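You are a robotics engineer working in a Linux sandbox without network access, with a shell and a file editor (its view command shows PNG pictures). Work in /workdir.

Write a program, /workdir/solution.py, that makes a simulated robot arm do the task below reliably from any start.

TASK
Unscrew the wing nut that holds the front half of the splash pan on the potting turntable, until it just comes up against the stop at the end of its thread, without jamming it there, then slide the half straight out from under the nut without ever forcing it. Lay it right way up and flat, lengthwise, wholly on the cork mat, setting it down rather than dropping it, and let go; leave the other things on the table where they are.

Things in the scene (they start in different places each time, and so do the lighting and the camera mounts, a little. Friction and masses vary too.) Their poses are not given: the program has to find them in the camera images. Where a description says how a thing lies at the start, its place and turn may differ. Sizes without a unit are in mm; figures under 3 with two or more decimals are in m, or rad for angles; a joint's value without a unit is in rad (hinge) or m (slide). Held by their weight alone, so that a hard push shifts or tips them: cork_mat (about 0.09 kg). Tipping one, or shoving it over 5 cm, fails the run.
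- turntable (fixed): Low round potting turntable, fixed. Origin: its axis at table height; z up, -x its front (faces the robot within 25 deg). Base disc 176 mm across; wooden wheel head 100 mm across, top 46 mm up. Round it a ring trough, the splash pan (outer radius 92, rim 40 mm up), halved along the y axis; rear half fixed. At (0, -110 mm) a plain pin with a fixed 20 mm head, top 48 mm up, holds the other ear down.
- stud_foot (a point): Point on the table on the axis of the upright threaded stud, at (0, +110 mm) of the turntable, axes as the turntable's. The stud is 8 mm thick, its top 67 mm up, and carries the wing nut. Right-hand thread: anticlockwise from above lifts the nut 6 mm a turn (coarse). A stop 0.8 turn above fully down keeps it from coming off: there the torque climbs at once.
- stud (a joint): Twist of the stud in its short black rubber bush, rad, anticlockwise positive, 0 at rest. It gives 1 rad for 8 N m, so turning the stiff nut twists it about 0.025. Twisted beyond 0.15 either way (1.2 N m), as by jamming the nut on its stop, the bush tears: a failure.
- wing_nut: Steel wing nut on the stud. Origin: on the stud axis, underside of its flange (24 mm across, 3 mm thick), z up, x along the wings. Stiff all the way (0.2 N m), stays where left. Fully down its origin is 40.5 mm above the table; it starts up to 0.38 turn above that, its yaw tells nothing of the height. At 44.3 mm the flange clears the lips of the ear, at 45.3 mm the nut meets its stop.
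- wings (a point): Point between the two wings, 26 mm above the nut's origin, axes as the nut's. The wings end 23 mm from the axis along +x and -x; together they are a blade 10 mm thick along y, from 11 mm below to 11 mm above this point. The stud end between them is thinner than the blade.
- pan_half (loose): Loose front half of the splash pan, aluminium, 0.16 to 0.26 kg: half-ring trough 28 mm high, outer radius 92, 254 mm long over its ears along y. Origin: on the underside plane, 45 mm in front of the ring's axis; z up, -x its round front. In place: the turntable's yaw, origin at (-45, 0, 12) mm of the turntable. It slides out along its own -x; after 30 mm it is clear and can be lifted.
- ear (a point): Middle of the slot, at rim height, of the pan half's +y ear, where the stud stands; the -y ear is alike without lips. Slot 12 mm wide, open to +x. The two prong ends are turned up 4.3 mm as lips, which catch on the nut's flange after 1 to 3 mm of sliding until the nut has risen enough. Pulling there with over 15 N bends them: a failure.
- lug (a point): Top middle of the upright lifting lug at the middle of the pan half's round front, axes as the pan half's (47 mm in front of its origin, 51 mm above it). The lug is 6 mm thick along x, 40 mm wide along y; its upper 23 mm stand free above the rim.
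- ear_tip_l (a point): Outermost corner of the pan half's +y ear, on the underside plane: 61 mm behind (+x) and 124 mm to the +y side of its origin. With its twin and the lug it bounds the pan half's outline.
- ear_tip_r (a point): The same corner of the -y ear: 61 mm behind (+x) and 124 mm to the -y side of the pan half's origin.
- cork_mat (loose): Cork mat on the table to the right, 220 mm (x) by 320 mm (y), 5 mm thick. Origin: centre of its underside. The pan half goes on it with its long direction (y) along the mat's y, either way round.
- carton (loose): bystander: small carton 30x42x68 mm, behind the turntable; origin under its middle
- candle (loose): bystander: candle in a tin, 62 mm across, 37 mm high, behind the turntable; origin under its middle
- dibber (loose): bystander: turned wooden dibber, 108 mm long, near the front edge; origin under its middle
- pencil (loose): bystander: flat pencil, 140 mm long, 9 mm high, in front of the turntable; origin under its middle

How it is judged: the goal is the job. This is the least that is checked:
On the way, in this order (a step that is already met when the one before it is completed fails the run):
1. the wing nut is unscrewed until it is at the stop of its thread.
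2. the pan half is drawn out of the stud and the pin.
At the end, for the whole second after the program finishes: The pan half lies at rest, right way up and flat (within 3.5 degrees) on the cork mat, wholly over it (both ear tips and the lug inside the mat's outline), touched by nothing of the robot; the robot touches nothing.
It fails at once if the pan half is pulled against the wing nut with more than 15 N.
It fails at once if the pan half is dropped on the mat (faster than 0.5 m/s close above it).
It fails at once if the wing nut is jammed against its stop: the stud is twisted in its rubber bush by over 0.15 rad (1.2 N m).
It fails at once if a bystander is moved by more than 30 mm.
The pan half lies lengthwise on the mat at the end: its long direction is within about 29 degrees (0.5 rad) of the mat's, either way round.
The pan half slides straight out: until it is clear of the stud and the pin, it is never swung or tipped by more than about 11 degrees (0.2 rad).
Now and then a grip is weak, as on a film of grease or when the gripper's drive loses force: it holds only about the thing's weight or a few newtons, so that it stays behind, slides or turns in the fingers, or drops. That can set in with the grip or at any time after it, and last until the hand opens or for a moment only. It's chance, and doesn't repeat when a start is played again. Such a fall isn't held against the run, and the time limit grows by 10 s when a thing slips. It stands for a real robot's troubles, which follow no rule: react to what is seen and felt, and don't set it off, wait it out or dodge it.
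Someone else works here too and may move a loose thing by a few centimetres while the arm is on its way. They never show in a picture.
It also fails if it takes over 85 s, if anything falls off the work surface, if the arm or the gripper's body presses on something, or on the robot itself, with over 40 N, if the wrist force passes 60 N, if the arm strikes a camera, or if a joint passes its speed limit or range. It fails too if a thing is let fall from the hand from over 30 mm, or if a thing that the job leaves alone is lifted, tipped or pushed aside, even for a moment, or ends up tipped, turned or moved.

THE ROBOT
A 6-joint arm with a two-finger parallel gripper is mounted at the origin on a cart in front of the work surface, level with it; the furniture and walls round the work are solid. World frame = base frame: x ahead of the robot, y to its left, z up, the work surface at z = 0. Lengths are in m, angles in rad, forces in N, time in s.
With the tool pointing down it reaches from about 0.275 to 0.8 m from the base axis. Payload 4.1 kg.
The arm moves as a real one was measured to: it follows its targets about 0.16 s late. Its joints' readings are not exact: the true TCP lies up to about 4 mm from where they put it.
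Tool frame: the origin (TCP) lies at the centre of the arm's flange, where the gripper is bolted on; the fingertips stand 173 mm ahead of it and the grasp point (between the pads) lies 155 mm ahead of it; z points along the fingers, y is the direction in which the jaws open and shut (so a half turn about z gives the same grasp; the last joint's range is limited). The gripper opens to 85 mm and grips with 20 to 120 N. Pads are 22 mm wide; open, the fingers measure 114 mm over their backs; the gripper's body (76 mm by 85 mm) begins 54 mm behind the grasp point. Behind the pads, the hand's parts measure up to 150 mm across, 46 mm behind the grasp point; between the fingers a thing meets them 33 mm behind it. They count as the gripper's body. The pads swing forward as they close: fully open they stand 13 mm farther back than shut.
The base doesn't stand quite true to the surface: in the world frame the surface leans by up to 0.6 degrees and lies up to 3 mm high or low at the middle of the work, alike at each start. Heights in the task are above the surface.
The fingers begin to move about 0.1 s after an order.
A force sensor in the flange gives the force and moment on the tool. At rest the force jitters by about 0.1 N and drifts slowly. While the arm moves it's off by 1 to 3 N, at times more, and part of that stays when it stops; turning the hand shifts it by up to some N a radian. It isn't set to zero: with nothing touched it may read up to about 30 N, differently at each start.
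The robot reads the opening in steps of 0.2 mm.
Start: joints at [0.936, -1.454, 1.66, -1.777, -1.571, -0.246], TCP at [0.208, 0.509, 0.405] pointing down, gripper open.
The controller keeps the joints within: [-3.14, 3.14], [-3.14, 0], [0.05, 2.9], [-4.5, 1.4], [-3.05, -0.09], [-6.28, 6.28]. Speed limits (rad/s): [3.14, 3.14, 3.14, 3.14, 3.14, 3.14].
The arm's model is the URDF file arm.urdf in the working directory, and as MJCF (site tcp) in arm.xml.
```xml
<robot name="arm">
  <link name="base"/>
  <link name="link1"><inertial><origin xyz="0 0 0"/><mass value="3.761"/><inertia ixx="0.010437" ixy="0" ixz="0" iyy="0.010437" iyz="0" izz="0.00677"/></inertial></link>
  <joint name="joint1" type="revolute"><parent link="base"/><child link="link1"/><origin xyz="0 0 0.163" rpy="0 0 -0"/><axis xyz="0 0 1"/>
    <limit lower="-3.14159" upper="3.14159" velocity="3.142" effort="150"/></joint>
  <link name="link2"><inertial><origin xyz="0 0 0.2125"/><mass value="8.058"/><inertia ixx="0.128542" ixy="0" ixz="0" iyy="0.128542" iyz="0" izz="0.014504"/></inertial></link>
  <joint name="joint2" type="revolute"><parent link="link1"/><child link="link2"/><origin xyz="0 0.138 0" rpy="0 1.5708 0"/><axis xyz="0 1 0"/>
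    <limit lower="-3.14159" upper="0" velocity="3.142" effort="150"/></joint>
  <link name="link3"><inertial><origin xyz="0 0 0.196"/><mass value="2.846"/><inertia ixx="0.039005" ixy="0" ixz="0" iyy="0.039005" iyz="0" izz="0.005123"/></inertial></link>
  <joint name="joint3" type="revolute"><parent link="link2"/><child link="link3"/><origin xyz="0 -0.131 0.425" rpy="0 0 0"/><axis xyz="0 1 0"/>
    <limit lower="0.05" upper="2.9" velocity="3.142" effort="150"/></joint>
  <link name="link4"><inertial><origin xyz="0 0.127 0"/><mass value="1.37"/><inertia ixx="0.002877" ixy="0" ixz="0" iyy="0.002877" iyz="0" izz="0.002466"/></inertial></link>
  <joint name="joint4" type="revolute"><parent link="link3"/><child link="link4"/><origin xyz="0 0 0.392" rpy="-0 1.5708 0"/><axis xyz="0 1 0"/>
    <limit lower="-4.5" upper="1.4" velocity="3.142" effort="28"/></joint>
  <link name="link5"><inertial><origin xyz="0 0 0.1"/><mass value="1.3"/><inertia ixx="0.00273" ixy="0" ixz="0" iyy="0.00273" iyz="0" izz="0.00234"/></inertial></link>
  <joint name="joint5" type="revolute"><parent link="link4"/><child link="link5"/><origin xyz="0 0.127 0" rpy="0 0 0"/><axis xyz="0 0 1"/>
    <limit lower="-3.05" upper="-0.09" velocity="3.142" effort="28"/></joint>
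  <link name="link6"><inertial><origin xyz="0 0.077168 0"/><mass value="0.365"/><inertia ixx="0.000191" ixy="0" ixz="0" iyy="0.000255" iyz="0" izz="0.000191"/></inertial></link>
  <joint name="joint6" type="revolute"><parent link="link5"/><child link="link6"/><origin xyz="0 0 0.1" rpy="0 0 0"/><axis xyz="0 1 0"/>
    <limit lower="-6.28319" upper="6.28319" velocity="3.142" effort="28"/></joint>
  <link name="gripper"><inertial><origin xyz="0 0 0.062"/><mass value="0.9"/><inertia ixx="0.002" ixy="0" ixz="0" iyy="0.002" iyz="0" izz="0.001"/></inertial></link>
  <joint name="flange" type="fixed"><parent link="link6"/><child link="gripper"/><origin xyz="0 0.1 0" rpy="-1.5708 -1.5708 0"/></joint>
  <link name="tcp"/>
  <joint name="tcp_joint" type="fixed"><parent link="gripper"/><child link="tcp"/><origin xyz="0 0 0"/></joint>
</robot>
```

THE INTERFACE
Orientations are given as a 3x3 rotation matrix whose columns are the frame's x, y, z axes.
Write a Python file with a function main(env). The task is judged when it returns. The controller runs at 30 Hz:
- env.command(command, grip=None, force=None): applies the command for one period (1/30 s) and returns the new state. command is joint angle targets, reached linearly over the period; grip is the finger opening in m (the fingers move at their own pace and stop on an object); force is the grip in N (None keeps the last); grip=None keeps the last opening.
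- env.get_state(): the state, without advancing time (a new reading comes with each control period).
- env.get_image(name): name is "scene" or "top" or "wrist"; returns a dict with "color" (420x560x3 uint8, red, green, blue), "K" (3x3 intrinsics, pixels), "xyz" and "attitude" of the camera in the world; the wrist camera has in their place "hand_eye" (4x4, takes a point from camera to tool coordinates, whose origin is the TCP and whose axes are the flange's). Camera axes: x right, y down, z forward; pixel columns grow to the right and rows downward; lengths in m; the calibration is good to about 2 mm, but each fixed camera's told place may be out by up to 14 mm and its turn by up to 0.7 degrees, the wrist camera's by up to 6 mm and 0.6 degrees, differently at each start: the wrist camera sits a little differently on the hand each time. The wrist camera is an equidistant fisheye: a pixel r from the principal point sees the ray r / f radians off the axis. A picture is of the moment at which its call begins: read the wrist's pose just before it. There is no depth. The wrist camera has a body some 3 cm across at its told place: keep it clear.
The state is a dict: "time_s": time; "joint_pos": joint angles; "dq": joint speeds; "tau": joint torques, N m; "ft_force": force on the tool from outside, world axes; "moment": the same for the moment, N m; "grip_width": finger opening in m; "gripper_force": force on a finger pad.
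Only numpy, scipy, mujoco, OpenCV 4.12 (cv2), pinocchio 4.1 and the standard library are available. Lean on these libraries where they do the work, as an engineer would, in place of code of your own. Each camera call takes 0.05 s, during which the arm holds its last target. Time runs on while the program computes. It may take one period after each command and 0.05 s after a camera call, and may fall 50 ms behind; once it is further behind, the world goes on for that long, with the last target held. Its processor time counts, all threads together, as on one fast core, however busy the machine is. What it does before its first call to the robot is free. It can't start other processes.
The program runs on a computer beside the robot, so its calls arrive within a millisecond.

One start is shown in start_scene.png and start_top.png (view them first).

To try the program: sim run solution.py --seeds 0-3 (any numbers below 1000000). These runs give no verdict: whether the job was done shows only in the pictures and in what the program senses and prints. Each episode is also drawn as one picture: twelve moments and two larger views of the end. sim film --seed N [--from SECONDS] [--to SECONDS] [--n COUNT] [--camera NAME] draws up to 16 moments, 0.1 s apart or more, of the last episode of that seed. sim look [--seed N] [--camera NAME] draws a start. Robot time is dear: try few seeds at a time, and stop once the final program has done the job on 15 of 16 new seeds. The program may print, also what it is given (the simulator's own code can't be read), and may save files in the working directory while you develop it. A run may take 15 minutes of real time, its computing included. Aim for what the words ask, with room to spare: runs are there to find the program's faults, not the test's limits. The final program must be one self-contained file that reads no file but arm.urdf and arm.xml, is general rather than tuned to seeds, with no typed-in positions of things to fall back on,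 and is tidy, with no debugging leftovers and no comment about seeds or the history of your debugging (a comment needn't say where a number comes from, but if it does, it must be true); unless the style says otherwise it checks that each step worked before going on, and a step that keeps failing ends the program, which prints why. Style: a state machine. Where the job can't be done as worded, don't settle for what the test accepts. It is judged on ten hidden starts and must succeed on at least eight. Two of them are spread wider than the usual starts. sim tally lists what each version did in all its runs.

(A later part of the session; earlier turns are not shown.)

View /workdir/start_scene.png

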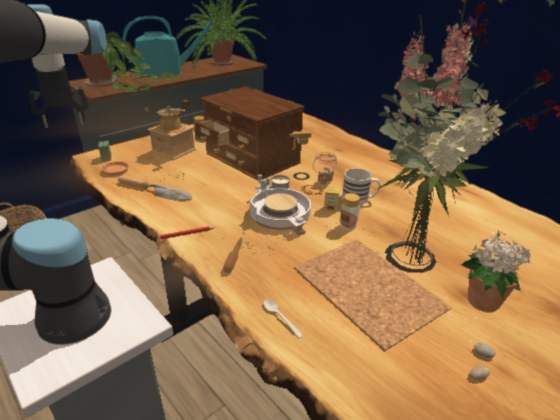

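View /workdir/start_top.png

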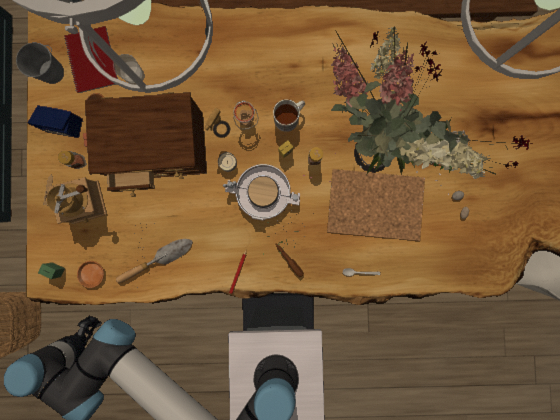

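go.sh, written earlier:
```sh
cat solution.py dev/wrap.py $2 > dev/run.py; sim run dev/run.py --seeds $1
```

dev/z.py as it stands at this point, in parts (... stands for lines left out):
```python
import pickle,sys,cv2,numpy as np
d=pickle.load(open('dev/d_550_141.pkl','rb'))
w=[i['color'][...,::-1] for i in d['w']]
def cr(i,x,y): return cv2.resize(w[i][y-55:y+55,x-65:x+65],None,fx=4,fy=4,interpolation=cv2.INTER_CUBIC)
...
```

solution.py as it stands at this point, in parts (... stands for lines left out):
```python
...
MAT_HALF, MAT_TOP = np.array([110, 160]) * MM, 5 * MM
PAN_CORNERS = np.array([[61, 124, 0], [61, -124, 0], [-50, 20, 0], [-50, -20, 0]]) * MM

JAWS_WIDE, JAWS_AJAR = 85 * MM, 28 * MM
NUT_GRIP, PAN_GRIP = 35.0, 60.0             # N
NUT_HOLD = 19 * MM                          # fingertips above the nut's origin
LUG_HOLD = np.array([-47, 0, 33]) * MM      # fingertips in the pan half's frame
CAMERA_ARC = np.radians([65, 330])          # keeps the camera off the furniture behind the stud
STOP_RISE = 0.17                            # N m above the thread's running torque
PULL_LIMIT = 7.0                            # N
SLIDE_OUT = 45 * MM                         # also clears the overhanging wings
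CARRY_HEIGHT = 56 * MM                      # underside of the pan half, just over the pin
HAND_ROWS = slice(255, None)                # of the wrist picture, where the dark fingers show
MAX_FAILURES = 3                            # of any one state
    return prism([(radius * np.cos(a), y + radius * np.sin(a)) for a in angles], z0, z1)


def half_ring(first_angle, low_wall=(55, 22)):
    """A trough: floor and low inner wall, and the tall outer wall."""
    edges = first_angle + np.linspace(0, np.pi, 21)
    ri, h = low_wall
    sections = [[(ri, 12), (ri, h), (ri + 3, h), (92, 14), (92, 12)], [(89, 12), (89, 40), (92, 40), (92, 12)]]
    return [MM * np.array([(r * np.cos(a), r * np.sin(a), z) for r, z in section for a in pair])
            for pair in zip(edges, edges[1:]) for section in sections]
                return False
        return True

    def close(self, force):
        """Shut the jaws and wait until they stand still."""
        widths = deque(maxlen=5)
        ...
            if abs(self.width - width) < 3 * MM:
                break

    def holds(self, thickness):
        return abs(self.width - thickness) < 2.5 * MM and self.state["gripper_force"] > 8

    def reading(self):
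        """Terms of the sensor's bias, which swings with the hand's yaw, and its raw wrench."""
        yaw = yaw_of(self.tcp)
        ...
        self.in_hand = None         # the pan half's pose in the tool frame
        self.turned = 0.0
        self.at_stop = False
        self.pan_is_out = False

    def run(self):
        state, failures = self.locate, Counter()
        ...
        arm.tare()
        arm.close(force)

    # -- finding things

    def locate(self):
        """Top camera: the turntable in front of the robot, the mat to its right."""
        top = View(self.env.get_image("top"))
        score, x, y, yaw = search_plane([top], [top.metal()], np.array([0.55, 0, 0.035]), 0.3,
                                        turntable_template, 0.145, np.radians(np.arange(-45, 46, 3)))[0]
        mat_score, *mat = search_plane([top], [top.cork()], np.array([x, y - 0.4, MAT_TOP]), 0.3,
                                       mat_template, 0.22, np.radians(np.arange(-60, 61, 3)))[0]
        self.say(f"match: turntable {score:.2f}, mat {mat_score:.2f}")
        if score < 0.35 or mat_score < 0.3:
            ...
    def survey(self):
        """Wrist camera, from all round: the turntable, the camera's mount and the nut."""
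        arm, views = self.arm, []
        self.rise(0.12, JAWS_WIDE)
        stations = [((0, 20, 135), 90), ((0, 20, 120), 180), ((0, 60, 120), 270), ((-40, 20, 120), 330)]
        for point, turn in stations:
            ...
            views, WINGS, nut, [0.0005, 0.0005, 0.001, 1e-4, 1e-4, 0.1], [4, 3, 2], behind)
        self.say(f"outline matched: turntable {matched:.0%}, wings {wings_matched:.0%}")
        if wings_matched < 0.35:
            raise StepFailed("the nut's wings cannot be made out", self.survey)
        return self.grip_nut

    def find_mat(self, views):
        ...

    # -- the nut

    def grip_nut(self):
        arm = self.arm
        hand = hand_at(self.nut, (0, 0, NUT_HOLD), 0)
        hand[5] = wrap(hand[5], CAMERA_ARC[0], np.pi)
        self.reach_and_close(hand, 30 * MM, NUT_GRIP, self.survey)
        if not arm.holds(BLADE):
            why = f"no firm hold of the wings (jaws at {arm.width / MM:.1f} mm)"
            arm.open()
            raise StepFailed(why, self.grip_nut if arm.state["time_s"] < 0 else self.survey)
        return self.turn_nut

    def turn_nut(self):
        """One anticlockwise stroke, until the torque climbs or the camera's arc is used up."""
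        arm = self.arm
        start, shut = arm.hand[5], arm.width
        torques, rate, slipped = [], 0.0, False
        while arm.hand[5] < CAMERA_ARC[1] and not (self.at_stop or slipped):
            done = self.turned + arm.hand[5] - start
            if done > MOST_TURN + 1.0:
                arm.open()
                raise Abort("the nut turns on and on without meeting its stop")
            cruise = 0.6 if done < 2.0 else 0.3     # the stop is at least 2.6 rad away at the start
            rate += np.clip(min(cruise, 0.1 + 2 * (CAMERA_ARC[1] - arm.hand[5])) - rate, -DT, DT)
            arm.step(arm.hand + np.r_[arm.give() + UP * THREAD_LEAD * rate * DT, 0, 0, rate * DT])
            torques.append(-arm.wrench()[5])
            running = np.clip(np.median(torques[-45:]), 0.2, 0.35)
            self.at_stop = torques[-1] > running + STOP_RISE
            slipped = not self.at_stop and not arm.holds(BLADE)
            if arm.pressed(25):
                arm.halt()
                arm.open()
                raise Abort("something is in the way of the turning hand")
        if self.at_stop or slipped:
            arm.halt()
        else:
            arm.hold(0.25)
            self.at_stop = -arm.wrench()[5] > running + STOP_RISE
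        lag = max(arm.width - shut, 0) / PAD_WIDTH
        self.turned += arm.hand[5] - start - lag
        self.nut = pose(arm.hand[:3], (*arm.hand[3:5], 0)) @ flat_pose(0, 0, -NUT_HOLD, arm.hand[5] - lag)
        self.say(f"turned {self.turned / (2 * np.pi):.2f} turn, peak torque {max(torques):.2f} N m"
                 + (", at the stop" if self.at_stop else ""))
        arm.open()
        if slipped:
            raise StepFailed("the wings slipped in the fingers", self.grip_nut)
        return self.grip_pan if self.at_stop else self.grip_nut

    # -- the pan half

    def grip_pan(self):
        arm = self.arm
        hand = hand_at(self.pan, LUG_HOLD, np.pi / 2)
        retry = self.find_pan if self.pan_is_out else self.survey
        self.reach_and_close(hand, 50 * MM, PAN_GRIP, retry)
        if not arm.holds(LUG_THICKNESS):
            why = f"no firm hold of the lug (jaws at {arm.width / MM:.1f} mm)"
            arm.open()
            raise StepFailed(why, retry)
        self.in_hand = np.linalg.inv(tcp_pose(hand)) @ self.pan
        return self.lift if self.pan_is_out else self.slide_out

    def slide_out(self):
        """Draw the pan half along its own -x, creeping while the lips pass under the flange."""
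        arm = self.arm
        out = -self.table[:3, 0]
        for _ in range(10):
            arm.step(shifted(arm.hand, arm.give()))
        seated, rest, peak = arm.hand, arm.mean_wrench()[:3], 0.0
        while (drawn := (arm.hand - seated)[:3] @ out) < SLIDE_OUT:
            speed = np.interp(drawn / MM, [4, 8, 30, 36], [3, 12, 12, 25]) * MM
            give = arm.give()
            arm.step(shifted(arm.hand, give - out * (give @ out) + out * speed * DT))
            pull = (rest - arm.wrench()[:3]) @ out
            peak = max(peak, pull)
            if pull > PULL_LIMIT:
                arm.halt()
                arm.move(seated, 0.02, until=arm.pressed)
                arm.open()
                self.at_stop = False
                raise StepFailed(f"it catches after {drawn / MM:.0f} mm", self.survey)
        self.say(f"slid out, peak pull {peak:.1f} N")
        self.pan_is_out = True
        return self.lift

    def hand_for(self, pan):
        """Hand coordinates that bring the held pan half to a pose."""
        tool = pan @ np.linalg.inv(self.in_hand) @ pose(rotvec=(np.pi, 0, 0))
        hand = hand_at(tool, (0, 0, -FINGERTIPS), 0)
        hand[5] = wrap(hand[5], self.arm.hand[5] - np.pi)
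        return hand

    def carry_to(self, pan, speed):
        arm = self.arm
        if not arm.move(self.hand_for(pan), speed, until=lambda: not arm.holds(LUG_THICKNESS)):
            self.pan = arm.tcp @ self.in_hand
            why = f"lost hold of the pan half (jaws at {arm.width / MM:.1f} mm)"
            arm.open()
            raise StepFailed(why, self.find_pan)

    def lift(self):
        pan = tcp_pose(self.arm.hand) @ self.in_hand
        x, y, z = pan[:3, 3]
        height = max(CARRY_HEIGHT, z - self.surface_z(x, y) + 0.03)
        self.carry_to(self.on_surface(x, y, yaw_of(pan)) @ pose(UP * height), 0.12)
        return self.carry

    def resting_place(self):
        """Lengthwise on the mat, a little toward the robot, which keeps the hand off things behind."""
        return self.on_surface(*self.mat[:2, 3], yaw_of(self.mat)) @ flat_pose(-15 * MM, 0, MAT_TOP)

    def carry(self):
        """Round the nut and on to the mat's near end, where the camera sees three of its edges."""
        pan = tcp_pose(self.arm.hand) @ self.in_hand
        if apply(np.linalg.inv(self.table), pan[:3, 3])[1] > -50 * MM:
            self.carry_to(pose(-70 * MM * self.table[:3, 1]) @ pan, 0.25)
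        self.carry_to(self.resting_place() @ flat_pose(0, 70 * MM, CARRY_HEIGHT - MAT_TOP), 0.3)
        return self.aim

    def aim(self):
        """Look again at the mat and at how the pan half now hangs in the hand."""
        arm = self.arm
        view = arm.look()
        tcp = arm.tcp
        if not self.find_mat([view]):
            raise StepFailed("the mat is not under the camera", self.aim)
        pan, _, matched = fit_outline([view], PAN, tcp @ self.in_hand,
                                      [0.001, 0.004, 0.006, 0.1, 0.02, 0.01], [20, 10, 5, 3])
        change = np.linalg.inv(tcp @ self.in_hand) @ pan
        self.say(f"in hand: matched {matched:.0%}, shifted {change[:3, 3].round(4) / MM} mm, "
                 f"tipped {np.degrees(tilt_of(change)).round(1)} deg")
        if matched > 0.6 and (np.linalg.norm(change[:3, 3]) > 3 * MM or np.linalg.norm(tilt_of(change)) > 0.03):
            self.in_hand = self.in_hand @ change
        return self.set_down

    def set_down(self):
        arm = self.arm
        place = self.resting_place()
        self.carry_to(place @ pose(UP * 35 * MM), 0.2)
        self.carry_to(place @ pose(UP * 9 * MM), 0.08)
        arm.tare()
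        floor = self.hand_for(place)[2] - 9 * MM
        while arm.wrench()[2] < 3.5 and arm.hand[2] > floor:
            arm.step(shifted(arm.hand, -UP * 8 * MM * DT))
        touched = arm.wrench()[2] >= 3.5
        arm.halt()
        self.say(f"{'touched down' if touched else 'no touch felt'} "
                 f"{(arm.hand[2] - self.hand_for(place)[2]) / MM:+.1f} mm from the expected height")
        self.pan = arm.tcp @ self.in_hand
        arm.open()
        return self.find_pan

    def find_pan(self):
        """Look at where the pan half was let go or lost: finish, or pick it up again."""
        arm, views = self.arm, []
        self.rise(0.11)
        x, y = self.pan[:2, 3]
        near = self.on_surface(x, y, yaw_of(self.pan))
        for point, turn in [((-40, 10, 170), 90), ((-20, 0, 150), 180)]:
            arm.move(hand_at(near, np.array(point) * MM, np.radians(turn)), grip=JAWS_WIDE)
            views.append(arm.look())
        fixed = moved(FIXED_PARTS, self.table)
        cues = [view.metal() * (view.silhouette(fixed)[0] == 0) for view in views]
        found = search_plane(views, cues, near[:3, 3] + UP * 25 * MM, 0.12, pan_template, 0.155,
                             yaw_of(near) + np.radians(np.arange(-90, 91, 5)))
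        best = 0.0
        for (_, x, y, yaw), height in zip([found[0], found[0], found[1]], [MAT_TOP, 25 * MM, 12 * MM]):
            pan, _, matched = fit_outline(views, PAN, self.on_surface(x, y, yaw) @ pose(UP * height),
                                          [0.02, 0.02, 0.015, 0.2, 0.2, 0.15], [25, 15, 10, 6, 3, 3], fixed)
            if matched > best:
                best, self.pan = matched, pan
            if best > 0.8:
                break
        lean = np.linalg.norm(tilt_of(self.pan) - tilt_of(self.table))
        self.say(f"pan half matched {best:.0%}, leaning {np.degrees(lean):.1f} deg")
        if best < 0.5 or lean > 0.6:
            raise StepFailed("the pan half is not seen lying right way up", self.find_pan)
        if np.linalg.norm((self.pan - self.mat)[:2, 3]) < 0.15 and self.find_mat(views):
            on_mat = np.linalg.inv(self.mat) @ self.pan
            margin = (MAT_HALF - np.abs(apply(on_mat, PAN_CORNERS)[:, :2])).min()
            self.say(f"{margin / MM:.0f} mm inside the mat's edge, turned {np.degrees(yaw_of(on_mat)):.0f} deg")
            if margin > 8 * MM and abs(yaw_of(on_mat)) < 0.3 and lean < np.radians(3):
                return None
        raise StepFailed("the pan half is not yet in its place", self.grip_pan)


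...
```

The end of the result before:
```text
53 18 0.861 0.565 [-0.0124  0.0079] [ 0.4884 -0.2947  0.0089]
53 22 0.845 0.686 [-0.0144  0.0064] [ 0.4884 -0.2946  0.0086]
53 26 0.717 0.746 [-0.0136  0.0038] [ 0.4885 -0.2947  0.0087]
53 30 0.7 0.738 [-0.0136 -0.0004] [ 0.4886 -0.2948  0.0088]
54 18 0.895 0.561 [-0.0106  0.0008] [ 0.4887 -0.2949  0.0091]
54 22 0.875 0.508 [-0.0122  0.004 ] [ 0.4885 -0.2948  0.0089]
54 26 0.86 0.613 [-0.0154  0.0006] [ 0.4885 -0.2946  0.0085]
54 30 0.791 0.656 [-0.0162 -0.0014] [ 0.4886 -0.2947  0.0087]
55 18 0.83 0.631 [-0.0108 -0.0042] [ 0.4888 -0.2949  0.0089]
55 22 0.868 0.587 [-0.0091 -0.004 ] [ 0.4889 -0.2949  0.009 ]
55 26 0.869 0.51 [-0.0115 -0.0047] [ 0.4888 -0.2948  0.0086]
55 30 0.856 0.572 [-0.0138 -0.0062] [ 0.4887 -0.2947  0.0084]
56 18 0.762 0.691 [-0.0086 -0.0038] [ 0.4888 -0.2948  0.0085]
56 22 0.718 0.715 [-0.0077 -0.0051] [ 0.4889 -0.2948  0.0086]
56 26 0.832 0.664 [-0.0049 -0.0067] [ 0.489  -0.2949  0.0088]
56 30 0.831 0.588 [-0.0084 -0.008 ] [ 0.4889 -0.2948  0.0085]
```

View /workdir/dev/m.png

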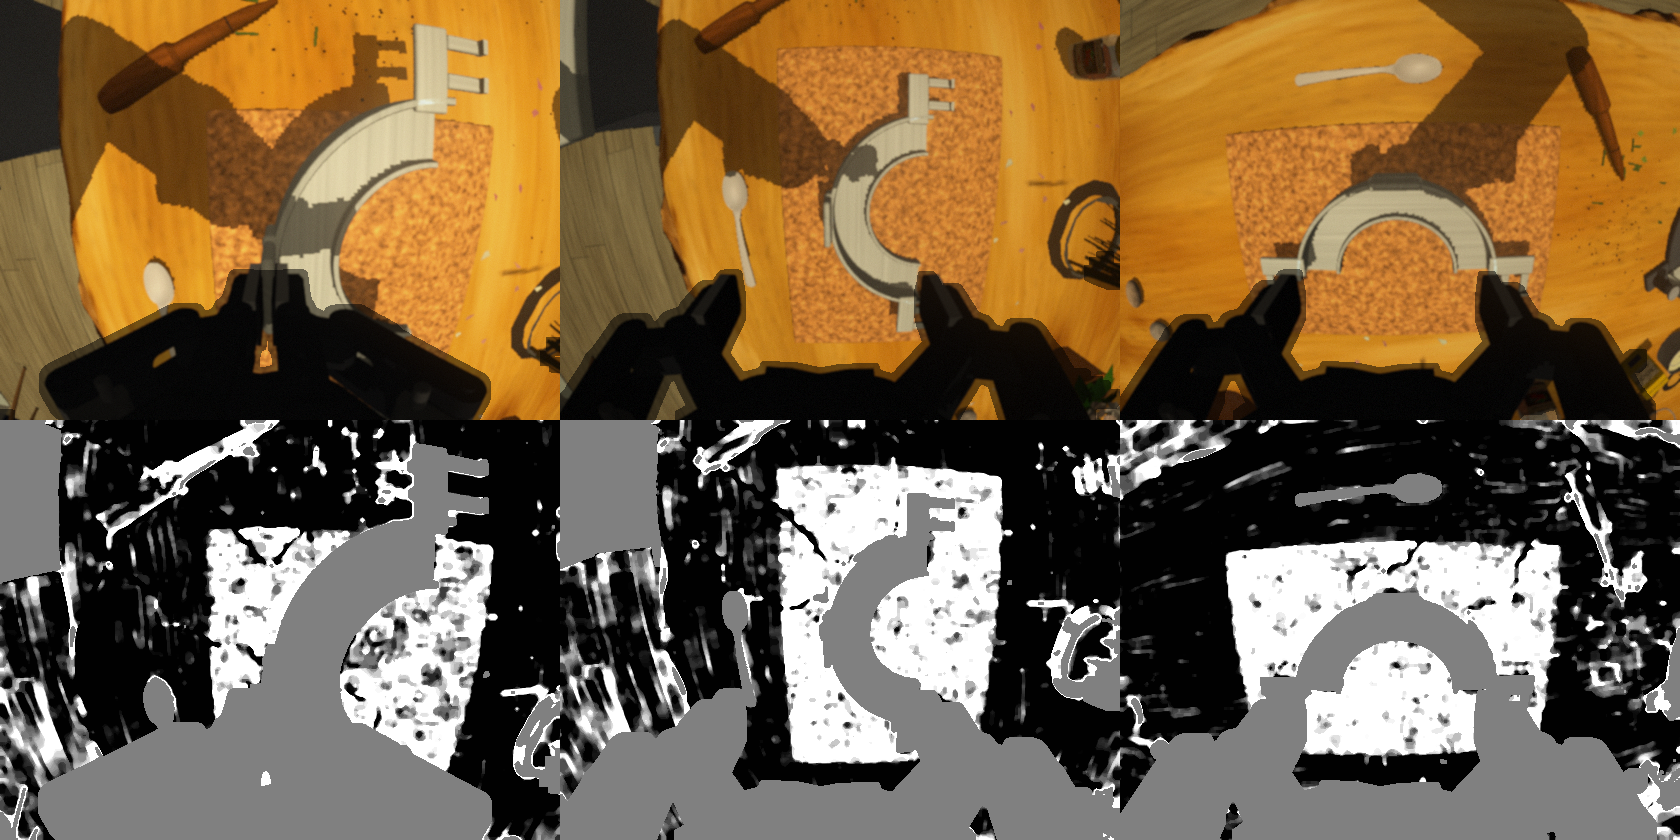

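```bash
cd /workdir; python3 - <<'E'
s=open('solution.py').read()
def rep(a,b):
    global s
    assert s.count(a)==1,a
    s=s.replace(a,b)
def between(a,b,new):
    global s
    i=s.index(a); j=s.index(b,i); s=s[:i]+new+s[j:]
rep("def half_ring(first_angle, low_wall=(55, 22)):","def half_ring(first_angle):")
rep("    ri, h = low_wall\n","")
rep("[(ri, 12), (ri, h), (ri + 3, h), (92, 14), (92, 12)]","[(54, 12), (54, 22), (57, 22), (92, 14), (92, 12)]")
between("JAWS_WIDE, JAWS_AJAR","PULL_LIMIT",'''WORK_CENTRE, WORK_SPAN = (0.5, 0.0), 0.35   # the part of the table that is searched

JAWS_WIDE, JAWS_AJAR = 85 * MM, 28 * MM
PAD_SQUASH = 1.3 * MM                       # the jaws read this much less than what they hold
SOFT_GRIP, FIRM_GRIP = 20.0, 38.0           # N
NUT_HOLD = 19 * MM                          # fingertips above the nut's origin
LUG_HOLD = np.array([-47.6, 0, 33]) * MM    # fingertips on the pan half; errs toward drawing it out
CAMERA_ARC = np.radians([65, 330])          # keeps the camera off the furniture behind the stud
STOP_RISE = 0.17                            # N m above the thread's running torque
''')
rep("SLIDE_OUT = 45 * MM                         # also clears the overhanging wings\n",
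    "CLEAR_OF_STUD, CLEAR_OF_WINGS = 33 * MM, 43 * MM\n")
between("    def close(self, force):","    def open(",'''    def close(self):
        """Shut the jaws softly, let the hand centre itself on the thing, then grip firmly."""
        widths = deque(maxlen=5)
        for i in range(60):
            self.step(shifted(self.hand, self.give()), 0.0, SOFT_GRIP)
            widths.append(self.width)
            if i > 10 and np.ptp(widths) < 0.3 * MM:
                break
        for _ in range(9):
            self.step(shifted(self.hand, self.give()), 0.0, FIRM_GRIP)

''')
between("    def holds(self","    def reading",'''    def spans(self, thickness):
        return abs(self.width + PAD_SQUASH - thickness) < 2 * MM

    def holds(self, thickness):
        return self.spans(thickness) and self.state["gripper_force"] > SOFT_GRIP / 2

    def empty(self):
        return self.width < 2 * MM

''')
rep("        self.pan_is_out = False\n","        self.pan_moved = False\n")
between("    def rise(","    # -- finding things",'''    def rise(self, height=0.11):
        """Straight up until the fingertips are at least this high."""
        arm = self.arm
        if arm.hand[2] < height - MM:
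            arm.move(shifted(arm.hand, UP * (height - arm.hand[2])), 0.25)

    def grasp(self, hand, clearance, thickness, look_again, try_again):
        """Come down the finger axis onto `hand`, jaws ajar, and take firm hold."""
        arm = self.arm
        if np.linalg.norm((arm.hand - hand)[:3]) > 4 * MM or abs(arm.hand[5] - hand[5]) > 0.4:
            above = shifted(hand, -clearance * tcp_pose(hand)[:3, 2])
            self.rise(above[2])
            arm.move(np.r_[above[:2], arm.hand[2], above[3:]], grip=JAWS_AJAR)
            if arm.hand[2] > above[2] + MM:
                arm.move(above, 0.25)
        arm.tare()
        if not arm.move(hand, 0.06, until=arm.pressed):
            self.rise()
            raise StepFailed("the fingers ran into something", look_again)
        arm.tare()
        arm.close()
        if not arm.holds(thickness):
            failure = StepFailed(f"no firm hold: {self.jaws()}", try_again if arm.spans(thickness) else look_again)
            arm.open()
            raise failure

    def jaws(self):
        return f"jaws at {self.arm.width / MM:.1f} mm, {self.arm.state['gripper_force']:.0f} N"

''')
rep("np.array([0.55, 0, 0.035]), 0.3,","np.r_[WORK_CENTRE, 35 * MM], WORK_SPAN,")
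rep("np.array([x, y - 0.4, MAT_TOP]), 0.3,","np.r_[x, y - 0.4, MAT_TOP], WORK_SPAN,")
rep("np.arange(-60, 61, 3)","np.arange(-90, 90, 3)")
rep("self.rise(0.12, JAWS_WIDE)","self.rise(0.12)")
rep("""            raise StepFailed("the nut's wings cannot be made out", self.survey)
        return self.grip_nut""","""            raise StepFailed("the nut's wings cannot be made out", self.survey)
        return self.grip_pan if self.at_stop else self.grip_nut""")
between("    def grip_nut(self):","    def find_pan(self):",'''    def grip_nut(self):
        hand = hand_at(self.nut, (0, 0, NUT_HOLD), 0)
        hand[5] = wrap(hand[5], CAMERA_ARC[0], np.pi)
        if abs(hand[5] + np.pi - self.arm.hand[5]) < 0.4 and hand[5] + np.pi < CAMERA_ARC[1] - 0.6:
            hand[5] += np.pi        # already there, with room left to turn
        self.grasp(hand, 30 * MM, BLADE, self.survey, self.grip_nut)
        return self.turn_nut

    def turn_nut(self):
        """One anticlockwise stroke, until the torque climbs or the camera's arc is used up."""
        arm = self.arm
        start, shut = arm.hand[5], arm.width
        torques, rate, slipped = [], 0.0, False

        def torque_climbs():
            torques.append(-arm.wrench()[5])
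            return torques[-1] > np.clip(np.median(torques[-45:]), 0.2, 0.35) + STOP_RISE

        while arm.hand[5] < CAMERA_ARC[1] and not slipped:
            done = self.turned + arm.hand[5] - start
            cruise = 0.6 if done < 2.0 else 0.3     # the stop is at least 2.6 rad away at the start
            rate += np.clip(min(cruise, 0.1 + 2 * (CAMERA_ARC[1] - arm.hand[5])) - rate, -DT, DT)
            arm.step(arm.hand + np.r_[arm.give() + UP * THREAD_LEAD * rate * DT, 0, 0, rate * DT])
            if arm.pressed(25) or done > MOST_TURN + 1.0:
                arm.halt()
                arm.open()
                raise Abort("the hand is blocked" if done < MOST_TURN else "the nut never meets its stop")
            if torque_climbs():
                break
            slipped = not arm.holds(BLADE)
        jaws = self.jaws()
        arm.halt()

        # A real stop still resists once the hand stands still and leans on it a little more.
        if not slipped and torque_climbs():
            self.at_stop = True
        elif not slipped and max(torques[-2:]) > 0.2 + STOP_RISE:
            self.at_stop = not arm.move(arm.hand + np.r_[0, 0, 0, 0, 0, 0.06], until=torque_climbs)
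        lag = max(arm.width - shut, 0) / PAD_WIDTH
        self.turned += arm.hand[5] - start - lag
        self.nut = pose(arm.hand[:3], (*arm.hand[3:5], 0)) @ flat_pose(0, 0, -NUT_HOLD, arm.hand[5] - lag)
        self.say(f"turned {self.turned / (2 * np.pi):.2f} turn, peak torque {max(torques):.2f} N m"
                 + (", at the stop" if self.at_stop else ""))
        arm.open()
        if slipped:
            raise StepFailed(f"the wings slipped in the fingers: {jaws}", self.grip_nut)
        return self.grip_pan if self.at_stop else self.grip_nut

    # -- the pan half

    def held_pan(self):
        """Where the hand's present target puts the pan half."""
        return tcp_pose(self.arm.hand) @ self.in_hand

    def drawn(self, pan):
        """How far the pan half has come out of its seat; infinite once it has left that track."""
        x, y, _ = apply(np.linalg.inv(self.table @ PAN_SEAT), pan[:3, 3])
        return -x if abs(y) < 15 * MM else np.inf

    def grip_pan(self):
        hand = hand_at(self.pan, LUG_HOLD, np.pi / 2)
        self.grasp(hand, 50 * MM, LUG_THICKNESS, self.find_pan if self.pan_moved else self.survey, self.grip_pan)
        self.in_hand = np.linalg.inv(tcp_pose(hand)) @ self.pan
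        return self.slide_out if self.drawn(self.pan) < CLEAR_OF_WINGS - 3 * MM else self.lift

    def slide_out(self):
        """Draw the pan half along its own -x, creeping while the lips pass under the flange.

        Once off the stud it also starts to rise, to pass over whatever lies in front.
        """
        arm = self.arm
        out, start, peak = -self.table[:3, 0], arm.hand, 0.0
        while (drawn := self.drawn(self.held_pan())) < CLEAR_OF_WINGS:
            speed = np.interp(drawn / MM, [4, 8], [3, 12]) * MM
            give = arm.give()
            heading = out + UP * (drawn > CLEAR_OF_STUD)
            arm.step(shifted(arm.hand, give - out * (give @ out) + heading * speed * DT))
            pull = -arm.wrench()[:3] @ out
            peak = max(peak, pull)
            if pull > PULL_LIMIT or arm.pressed(14):
                arm.halt()
                arm.move(start, 0.015, until=arm.pressed)
                arm.open()
                if drawn < 8 * MM:      # on the flange, so the nut is still too low
                    self.at_stop = False
                    raise StepFailed("the lips catch on the nut", self.survey)
                raise StepFailed(f"it catches after {drawn / MM:.0f} mm", self.find_pan)
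            self.pan_moved |= drawn > 8 * MM
            if not arm.holds(LUG_THICKNESS):
                arm.halt()
                self.let_go(f"the grip gave way while sliding: {self.jaws()}")
        self.say(f"slid out, peak pull {peak:.1f} N")
        return self.lift

    def let_go(self, why):
        """Open a hand that is empty, or whose load is on or just over its support."""
        self.pan, self.pan_moved = self.arm.tcp @ self.in_hand, True
        self.arm.open()
        raise StepFailed(why, self.find_pan)

    def hand_for(self, pan):
        """Hand coordinates that bring the held pan half to a pose."""
        tool = pan @ np.linalg.inv(self.in_hand) @ pose(rotvec=(np.pi, 0, 0))
        hand = hand_at(tool, (0, 0, -FINGERTIPS), 0)
        hand[5] = wrap(hand[5], self.arm.hand[5] - np.pi)
        return hand

    def carry_to(self, pan, speed):
        arm = self.arm
        if not arm.move(self.hand_for(pan), speed, until=lambda: arm.empty() or arm.pressed(15)):
            if arm.empty():
                self.let_go("the pan half slipped out of the fingers")
            raise StepFailed("the pan half ran into something", self.lift)

    def check_hold(self, view):
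        """See how the pan half hangs in the hand, and allow for it if it has slipped."""
        if self.arm.empty():
            self.let_go("the pan half slipped out of the fingers")
        expected = self.arm.tcp @ self.in_hand
        pan, _, matched = fit_outline([view], PAN, expected, [0.002, 0.004, 0.008, 0.15, 0.04, 0.01], [12, 6, 3])
        if matched < 0.6:
            pan, _, matched = fit_outline([view], PAN, expected, [0.005, 0.006, 0.012, 0.3, 0.2, 0.03],
                                          [50, 35, 20, 10, 5, 3])
        change = np.linalg.inv(expected) @ pan
        shift, tip = np.linalg.norm(change[:3, 3]), np.linalg.norm(tilt_of(change))
        self.say(f"in hand: matched {matched:.0%}, off by {shift / MM:.1f} mm and {np.degrees(tip):.1f} deg")
        if matched > 0.6 and (shift > 3 * MM or tip > 0.035):
            self.in_hand = self.in_hand @ change
        return matched > 0.6

    def lift(self):
        pan = self.held_pan()
        x, y, z = pan[:3, 3]
        height = max(CARRY_HEIGHT, z - self.surface_z(x, y) + 0.03)
        self.carry_to(self.on_surface(x, y, yaw_of(pan)) @ pose(UP * height), 0.1)
        self.check_hold(self.arm.look())
        self.carry_to(self.on_surface(x, y, yaw_of(pan)) @ pose(UP * height), 0.1)
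        return self.carry

    def resting_place(self):
        """Lengthwise on the mat, a little toward the robot, which keeps the hand off things behind."""
        return self.on_surface(*self.mat[:2, 3], yaw_of(self.mat)) @ flat_pose(-15 * MM, 0, MAT_TOP)

    def carry(self):
        """Round the nut and on to the mat's near end, where the camera sees three of its edges."""
        pan = self.held_pan()
        if apply(np.linalg.inv(self.table), pan[:3, 3])[1] > -50 * MM:
            self.carry_to(pose(-70 * MM * self.table[:3, 1]) @ pan, 0.25)
        self.carry_to(self.resting_place() @ flat_pose(0, 70 * MM, CARRY_HEIGHT - MAT_TOP), 0.3)
        return self.aim

    def aim(self):
        view = self.arm.look()
        self.check_hold(view)
        if not self.find_mat([view]):
            raise StepFailed("the mat is not under the camera", self.aim)
        return self.set_down

    def set_down(self):
        """Lower the pan half to just over the mat, then creep until the mat is felt."""
        arm = self.arm
        place = self.resting_place()
        self.carry_to(place @ pose(UP * 35 * MM), 0.2)
        if self.check_hold(arm.look()):
            self.carry_to(place @ pose(UP * 8 * MM), 0.08)
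        arm.tare()
        level = self.hand_for(place)[2]
        while not (touched := arm.wrench()[2] > 3.5) and arm.hand[2] > level - 9 * MM and not arm.empty():
            arm.step(shifted(arm.hand, -UP * 7 * MM * DT))
        arm.halt()
        self.say(f"{'touched down' if touched else 'no touch felt'} "
                 f"{(arm.hand[2] - level) / MM:+.1f} mm from the expected height")
        self.pan = arm.tcp @ self.in_hand
        arm.open()
        return self.find_pan

''')
rep("""        if np.linalg.norm((self.pan - self.mat)""","""        if self.drawn(self.pan) < CLEAR_OF_STUD - 3 * MM:       # still lying flat in its track
            self.pan = self.on_surface(*self.pan[:2, 3], yaw_of(self.pan)) @ pose(UP * PAN_SEAT[2, 3])
        elif np.linalg.norm((self.pan - self.mat)""")
rep("""        raise StepFailed("the pan half is not yet in its place", self.grip_pan)""","""            raise StepFailed("the pan half does not lie well on the mat", self.grip_pan)
        return self.grip_pan""")
open('solution.py','w').write(s)
E
for s in $(seq 20 43); do sim look --seed $s --camera top >/dev/null; done
cat > dev/t5.py <<'E'
import sys,pickle,glob; sys.path.insert(0,'.')
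from solution import *
base=pickle.load(open('dev/d_550_141.pkl','rb'))['top']; ims=[]
for i in list(range(7,19))+list(range(20,44)):
    im=dict(base,color=cv2.imread(f'pics/look_{i}.png')[...,::-1].copy()); top=View(im)
    sc,x,y,yaw=search_plane([top],[top.metal()],np.r_[WORK_CENTRE,35*MM],WORK_SPAN,turntable_template,.145,np.radians(np.arange(-45,46,3)))[0]
    ms,mx,my,myaw=search_plane([top],[top.cork()],np.r_[x,y-.4,MAT_TOP],WORK_SPAN,mat_template,.22,np.radians(np.arange(-90,90,3)))[0]
    print(i,np.round([sc,x,y,yaw,ms,mx,my,myaw],2))
    o=im['color'][...,::-1].copy()
    cv2.polylines(o,[top.project(apply(flat_pose(mx,my,.005,myaw),[[.11,.16,0],[.11,-.16,0],[-.11,-.16,0],[-.11,.16,0]])).astype('i4')],True,(255,0,0))
    cv2.polylines(o,[top.project(apply(flat_pose(x,y,.04,yaw),[[0,.12,0],[0,-.12,0]])).astype('i4')],True,(255,0,0))
    ims.append(o[110:300,180:470])
cv2.imwrite('dev/m.png',np.vstack([np.hstack(ims[i:i+6]) for i in range(0,36,6)]))
E
python3 dev/t5.py; bash dev/go.sh 2,3,5,7
```

View /workdir/dev/m.png

```text
7 [ 0.79  0.55  0.14  0.37  0.83  0.49 -0.28 -0.1 ]
8 [ 0.76  0.56  0.04 -0.31  0.76  0.53 -0.36  0.16]
9 [ 0.77  0.55  0.01  0.05  0.78  0.55 -0.36 -0.05]
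10 [ 0.61  0.52  0.04 -0.31  0.44  0.48 -0.39  0.16]
11 [ 0.6   0.5   0.2  -0.16  0.05  0.85 -0.41  1.31]
12 [ 0.63  0.56  0.19 -0.16  0.49  0.48 -0.25 -0.16]
13 [ 0.66  0.63  0.08 -0.21  0.8   0.55 -0.3   0.16]
14 [ 0.63  0.5   0.2   0.21  0.06  0.5  -0.26 -0.1 ]
15 [ 0.65  0.52  0.08  0.21  0.05  0.87 -0.43  1.15]
16 [ 0.75  0.53  0.11 -0.26  0.76  0.53 -0.32 -0.1 ]
17 [ 0.76  0.47  0.01 -0.42  0.77  0.51 -0.34  0.  ]
18 [ 0.68  0.58  0.03 -0.31  0.1   0.91 -0.41  0.84]
20 [ 0.77  0.52  0.15  0.    0.74  0.49 -0.39  0.1 ]
21 [ 0.67  0.54  0.09 -0.37  0.78  0.45 -0.36 -0.1 ]
22 [ 0.65  0.48 -0.04  0.1   0.1   0.51 -0.38 -0.05]
23 [ 0.8   0.52  0.03 -0.37  0.8   0.47 -0.36 -0.05]
24 [ 0.55  0.58 -0.01  0.    0.05  0.81 -0.46 -0.52]
25 [ 0.77  0.53 -0.05 -0.16  0.76  0.54 -0.37  0.  ]
26 [ 0.68  0.53  0.09  0.16  0.69  0.46 -0.34  0.  ]
27 [ 0.72  0.64  0.02 -0.16  0.56  0.55 -0.3   0.05]
28 [ 0.64  0.54  0.26 -0.37  0.83  0.5  -0.33 -0.1 ]
29 [ 0.75  0.6   0.02 -0.21  0.79  0.46 -0.35  0.1 ]
30 [ 0.77  0.64 -0.    0.05  0.75  0.5  -0.34  0.  ]
31 [ 0.73  0.58  0.11 -0.05  0.4   0.47 -0.36 -0.1 ]
32 [ 0.58  0.5   0.06 -0.16  0.04  0.79 -0.43 -0.52]
33 [ 0.64  0.55  0.14 -0.21  0.71  0.46 -0.42  0.1 ]
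34 [ 0.63  0.52  0.23  0.1   0.08  0.85 -0.36 -1.31]
35 [ 0.71  0.51  0.    0.31  0.64  0.52 -0.37 -0.16]
36 [ 0.72  0.51 -0.01 -0.1   0.19  0.52 -0.38 -0.1 ]
37 [ 0.67  0.54 -0.01  0.1   0.27  0.44 -0.41 -0.1 ]
38 [ 0.64  0.59  0.05  0.1   0.58  0.51 -0.41 -0.05]
39 [ 0.65  0.53  0.14 -0.16  0.04  0.88 -0.42  1.2 ]
40 [ 0.7   0.57  0.1  -0.42  0.83  0.46 -0.3  -0.16]
41 [ 0.76  0.49  0.06  0.26  0.67  0.48 -0.29  0.1 ]
42 [ 0.64  0.52  0.02  0.1   0.67  0.47 -0.4   0.  ]
43 [ 0.72  0.5   0.02  0.26  0.53  0.51 -0.34 -0.05]
seed 2: ran (48.72 s, 0.62 s of it while the program computed)
  peaks (forces smoothed over 0.04 s; joint_speed as a share of its limit): {'wrist_N': 4.94, 'joint_speed': 0.71}; upsets: ['cork_mat was moved 19 mm at 40.5 s']
  printed:
      0.0 s  locate
      0.0 s  match: turntable 0.71, mat 0.74
      0.0 s  survey
      6.4 s  outline matched: turntable 98%, wings 86%
      6.4 s  grip_nut
     11.1 s  turn_nut
     18.3 s  turned 0.47 turn, peak torque 0.23 N m
     18.5 s  grip_nut
     23.3 s  turn_nut
     27.5 s  turned 0.64 turn, peak torque 0.41 N m, at the stop
     27.8 s  grip_pan
     32.6 s  slide_out
     37.5 s  slid out, peak pull 2.0 N
     37.5 s  lift
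     38.4 s  in hand: matched 72%, off by 0.8 mm and 1.6 deg
     38.8 s  carry
     41.0 s  aim
     41.3 s  in hand: matched 90%, off by 1.0 mm and 1.2 deg
     41.3 s  mat match 0.33, 19 mm from where expected
     41.3 s  set_down
     42.4 s  in hand: matched 90%, off by 1.0 mm and 1.2 deg
     44.3 s  touched down +4.0 mm from the expected height
     44.6 s  find_pan
     47.2 s  pan half matched 86%, leaning 0.9 deg
     47.2 s  mat match 0.69, 4 mm from where expected
     47.2 s  32 mm inside the mat's edge, turned 2 deg
     47.2 s  done: the pan half lies on the mat
    dev/log_580_39.pkl tilt [2.9 0.9] z 0.9
seed 3: ran (48.9 s, 0.67 s of it while the program computed)
  peaks (forces smoothed over 0.04 s; joint_speed as a share of its limit): {'wrist_N': 6.49, 'joint_speed': 0.74}; upsets: ['cork_mat was moved 25 mm at 40.3 s']
  printed:
      0.0 s  locate
      0.0 s  match: turntable 0.75, mat 0.79
      0.0 s  survey
      6.5 s  outline matched: turntable 99%, wings 84%
      6.5 s  grip_nut
     10.5 s  turn_nut
     14.0 s  turned 0.24 turn, peak torque 0.22 N m
     14.2 s  grip_nut
     19.0 s  turn_nut
     27.3 s  turned 0.65 turn, peak torque 0.43 N m, at the stop
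     27.6 s  grip_pan
     33.2 s  slide_out
     38.1 s  slid out, peak pull 2.4 N
     38.1 s  lift
     39.0 s  in hand: matched 68%, off by 0.8 mm and 0.5 deg
     39.4 s  carry
     41.1 s  aim
     41.4 s  in hand: matched 91%, off by 0.6 mm and 0.8 deg
     41.4 s  mat match 0.29, 28 mm from where expected
     41.4 s  set_down
     42.2 s  in hand: matched 91%, off by 0.6 mm and 0.7 deg
     44.5 s  touched down +1.7 mm from the expected height
     44.8 s  find_pan
     47.4 s  pan half matched 89%, leaning 0.8 deg
     47.4 s  mat match 0.66, 3 mm from where expected
     47.4 s  32 mm inside the mat's edge, turned 2 deg
     47.4 s  done: the pan half lies on the mat
    dev/log_568_6.pkl tilt [-0.4 -2.1] z 2.6
seed 5: stopped at 2.81 s: the program stopped with an error, or used up its computing time (2.81 s, 0.61 s of it while the program computed)
  peaks (forces smoothed over 0.04 s; joint_speed as a share of its limit): {'wrist_N': 0.02, 'joint_speed': 0.0}
  printed:
    Traceback (most recent call last):
      File "/workdir/dev/run.py", line 859, in main
        name='dev/log_%d_%d.pkl'%tuple(job.table[:2,3]*1000); print(name,'tilt',(tilt_of(job.table)*1e3).round(1),'z',round(job.table[2,3]*1e3,1)); pickle.dump(log,open(name,'wb'))
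                                       ~~~~~~~~~^^^^^^
    TypeError: 'NoneType' object is not subscriptable
      0.0 s  locate
      0.0 s  match: turntable 0.58, mat 0.04
      0.7 s  locate failed: the turntable or the mat is not in the top picture
      0.7 s  locate
      0.7 s  match: turntable 0.58, mat 0.04
      1.4 s  locate failed: the turntable or the mat is not in the top picture
      1.4 s  locate
      1.4 s  match: turntable 0.58, mat 0.04
      2.1 s  locate failed: the turntable or the mat is not in the top picture
      2.1 s  locate
      2.1 s  match: turntable 0.58, mat 0.04
      2.8 s  locate failed: the turntable or the mat is not in the top picture
    stopped: locate keeps failing: the turntable or the mat is not in the top picture
seed 7: ran (50.36 s, 0.59 s of it while the program computed)
  peaks (forces smoothed over 0.04 s; joint_speed as a share of its limit): {'wrist_N': 6.7, 'joint_speed': 0.71}
  printed:
      0.0 s  locate
      0.0 s  match: turntable 0.66, mat 0.80
      0.0 s  survey
      6.5 s  outline matched: turntable 99%, wings 89%
      6.5 s  grip_nut
     11.2 s  turn_nut
     18.2 s  turned 0.46 turn, peak torque 0.22 N m
     18.4 s  grip_nut
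     23.2 s  turn_nut
     29.1 s  turned 0.71 turn, peak torque 0.41 N m, at the stop
     29.3 s  grip_pan
     34.4 s  slide_out
     39.3 s  slid out, peak pull 1.5 N
     39.3 s  lift
     40.2 s  in hand: matched 71%, off by 0.9 mm and 0.5 deg
     40.6 s  carry
     42.5 s  aim
     42.9 s  in hand: matched 90%, off by 1.0 mm and 0.7 deg
     42.9 s  mat match 0.26, 4 mm from where expected
     42.9 s  set_down
     43.9 s  in hand: matched 91%, off by 1.0 mm and 0.7 deg
     46.0 s  touched down +2.6 mm from the expected height
     46.3 s  find_pan
     48.8 s  pan half matched 87%, leaning 0.7 deg
     48.8 s  mat match 0.63, 3 mm from where expected
     48.8 s  32 mm inside the mat's edge, turned 0 deg
     48.8 s  done: the pan half lies on the mat
    dev/log_643_45.pkl tilt [ 0.9 -0.1] z 1.6
seed 2 drawn, picture: /workdir/pics/film_11_2.png
seed 3 drawn, picture: /workdir/pics/film_11_3.png
seed 5 drawn, picture: /workdir/pics/film_11_5.png
seed 7 drawn, picture: /workdir/pics/film_11_7.png
4 run
```

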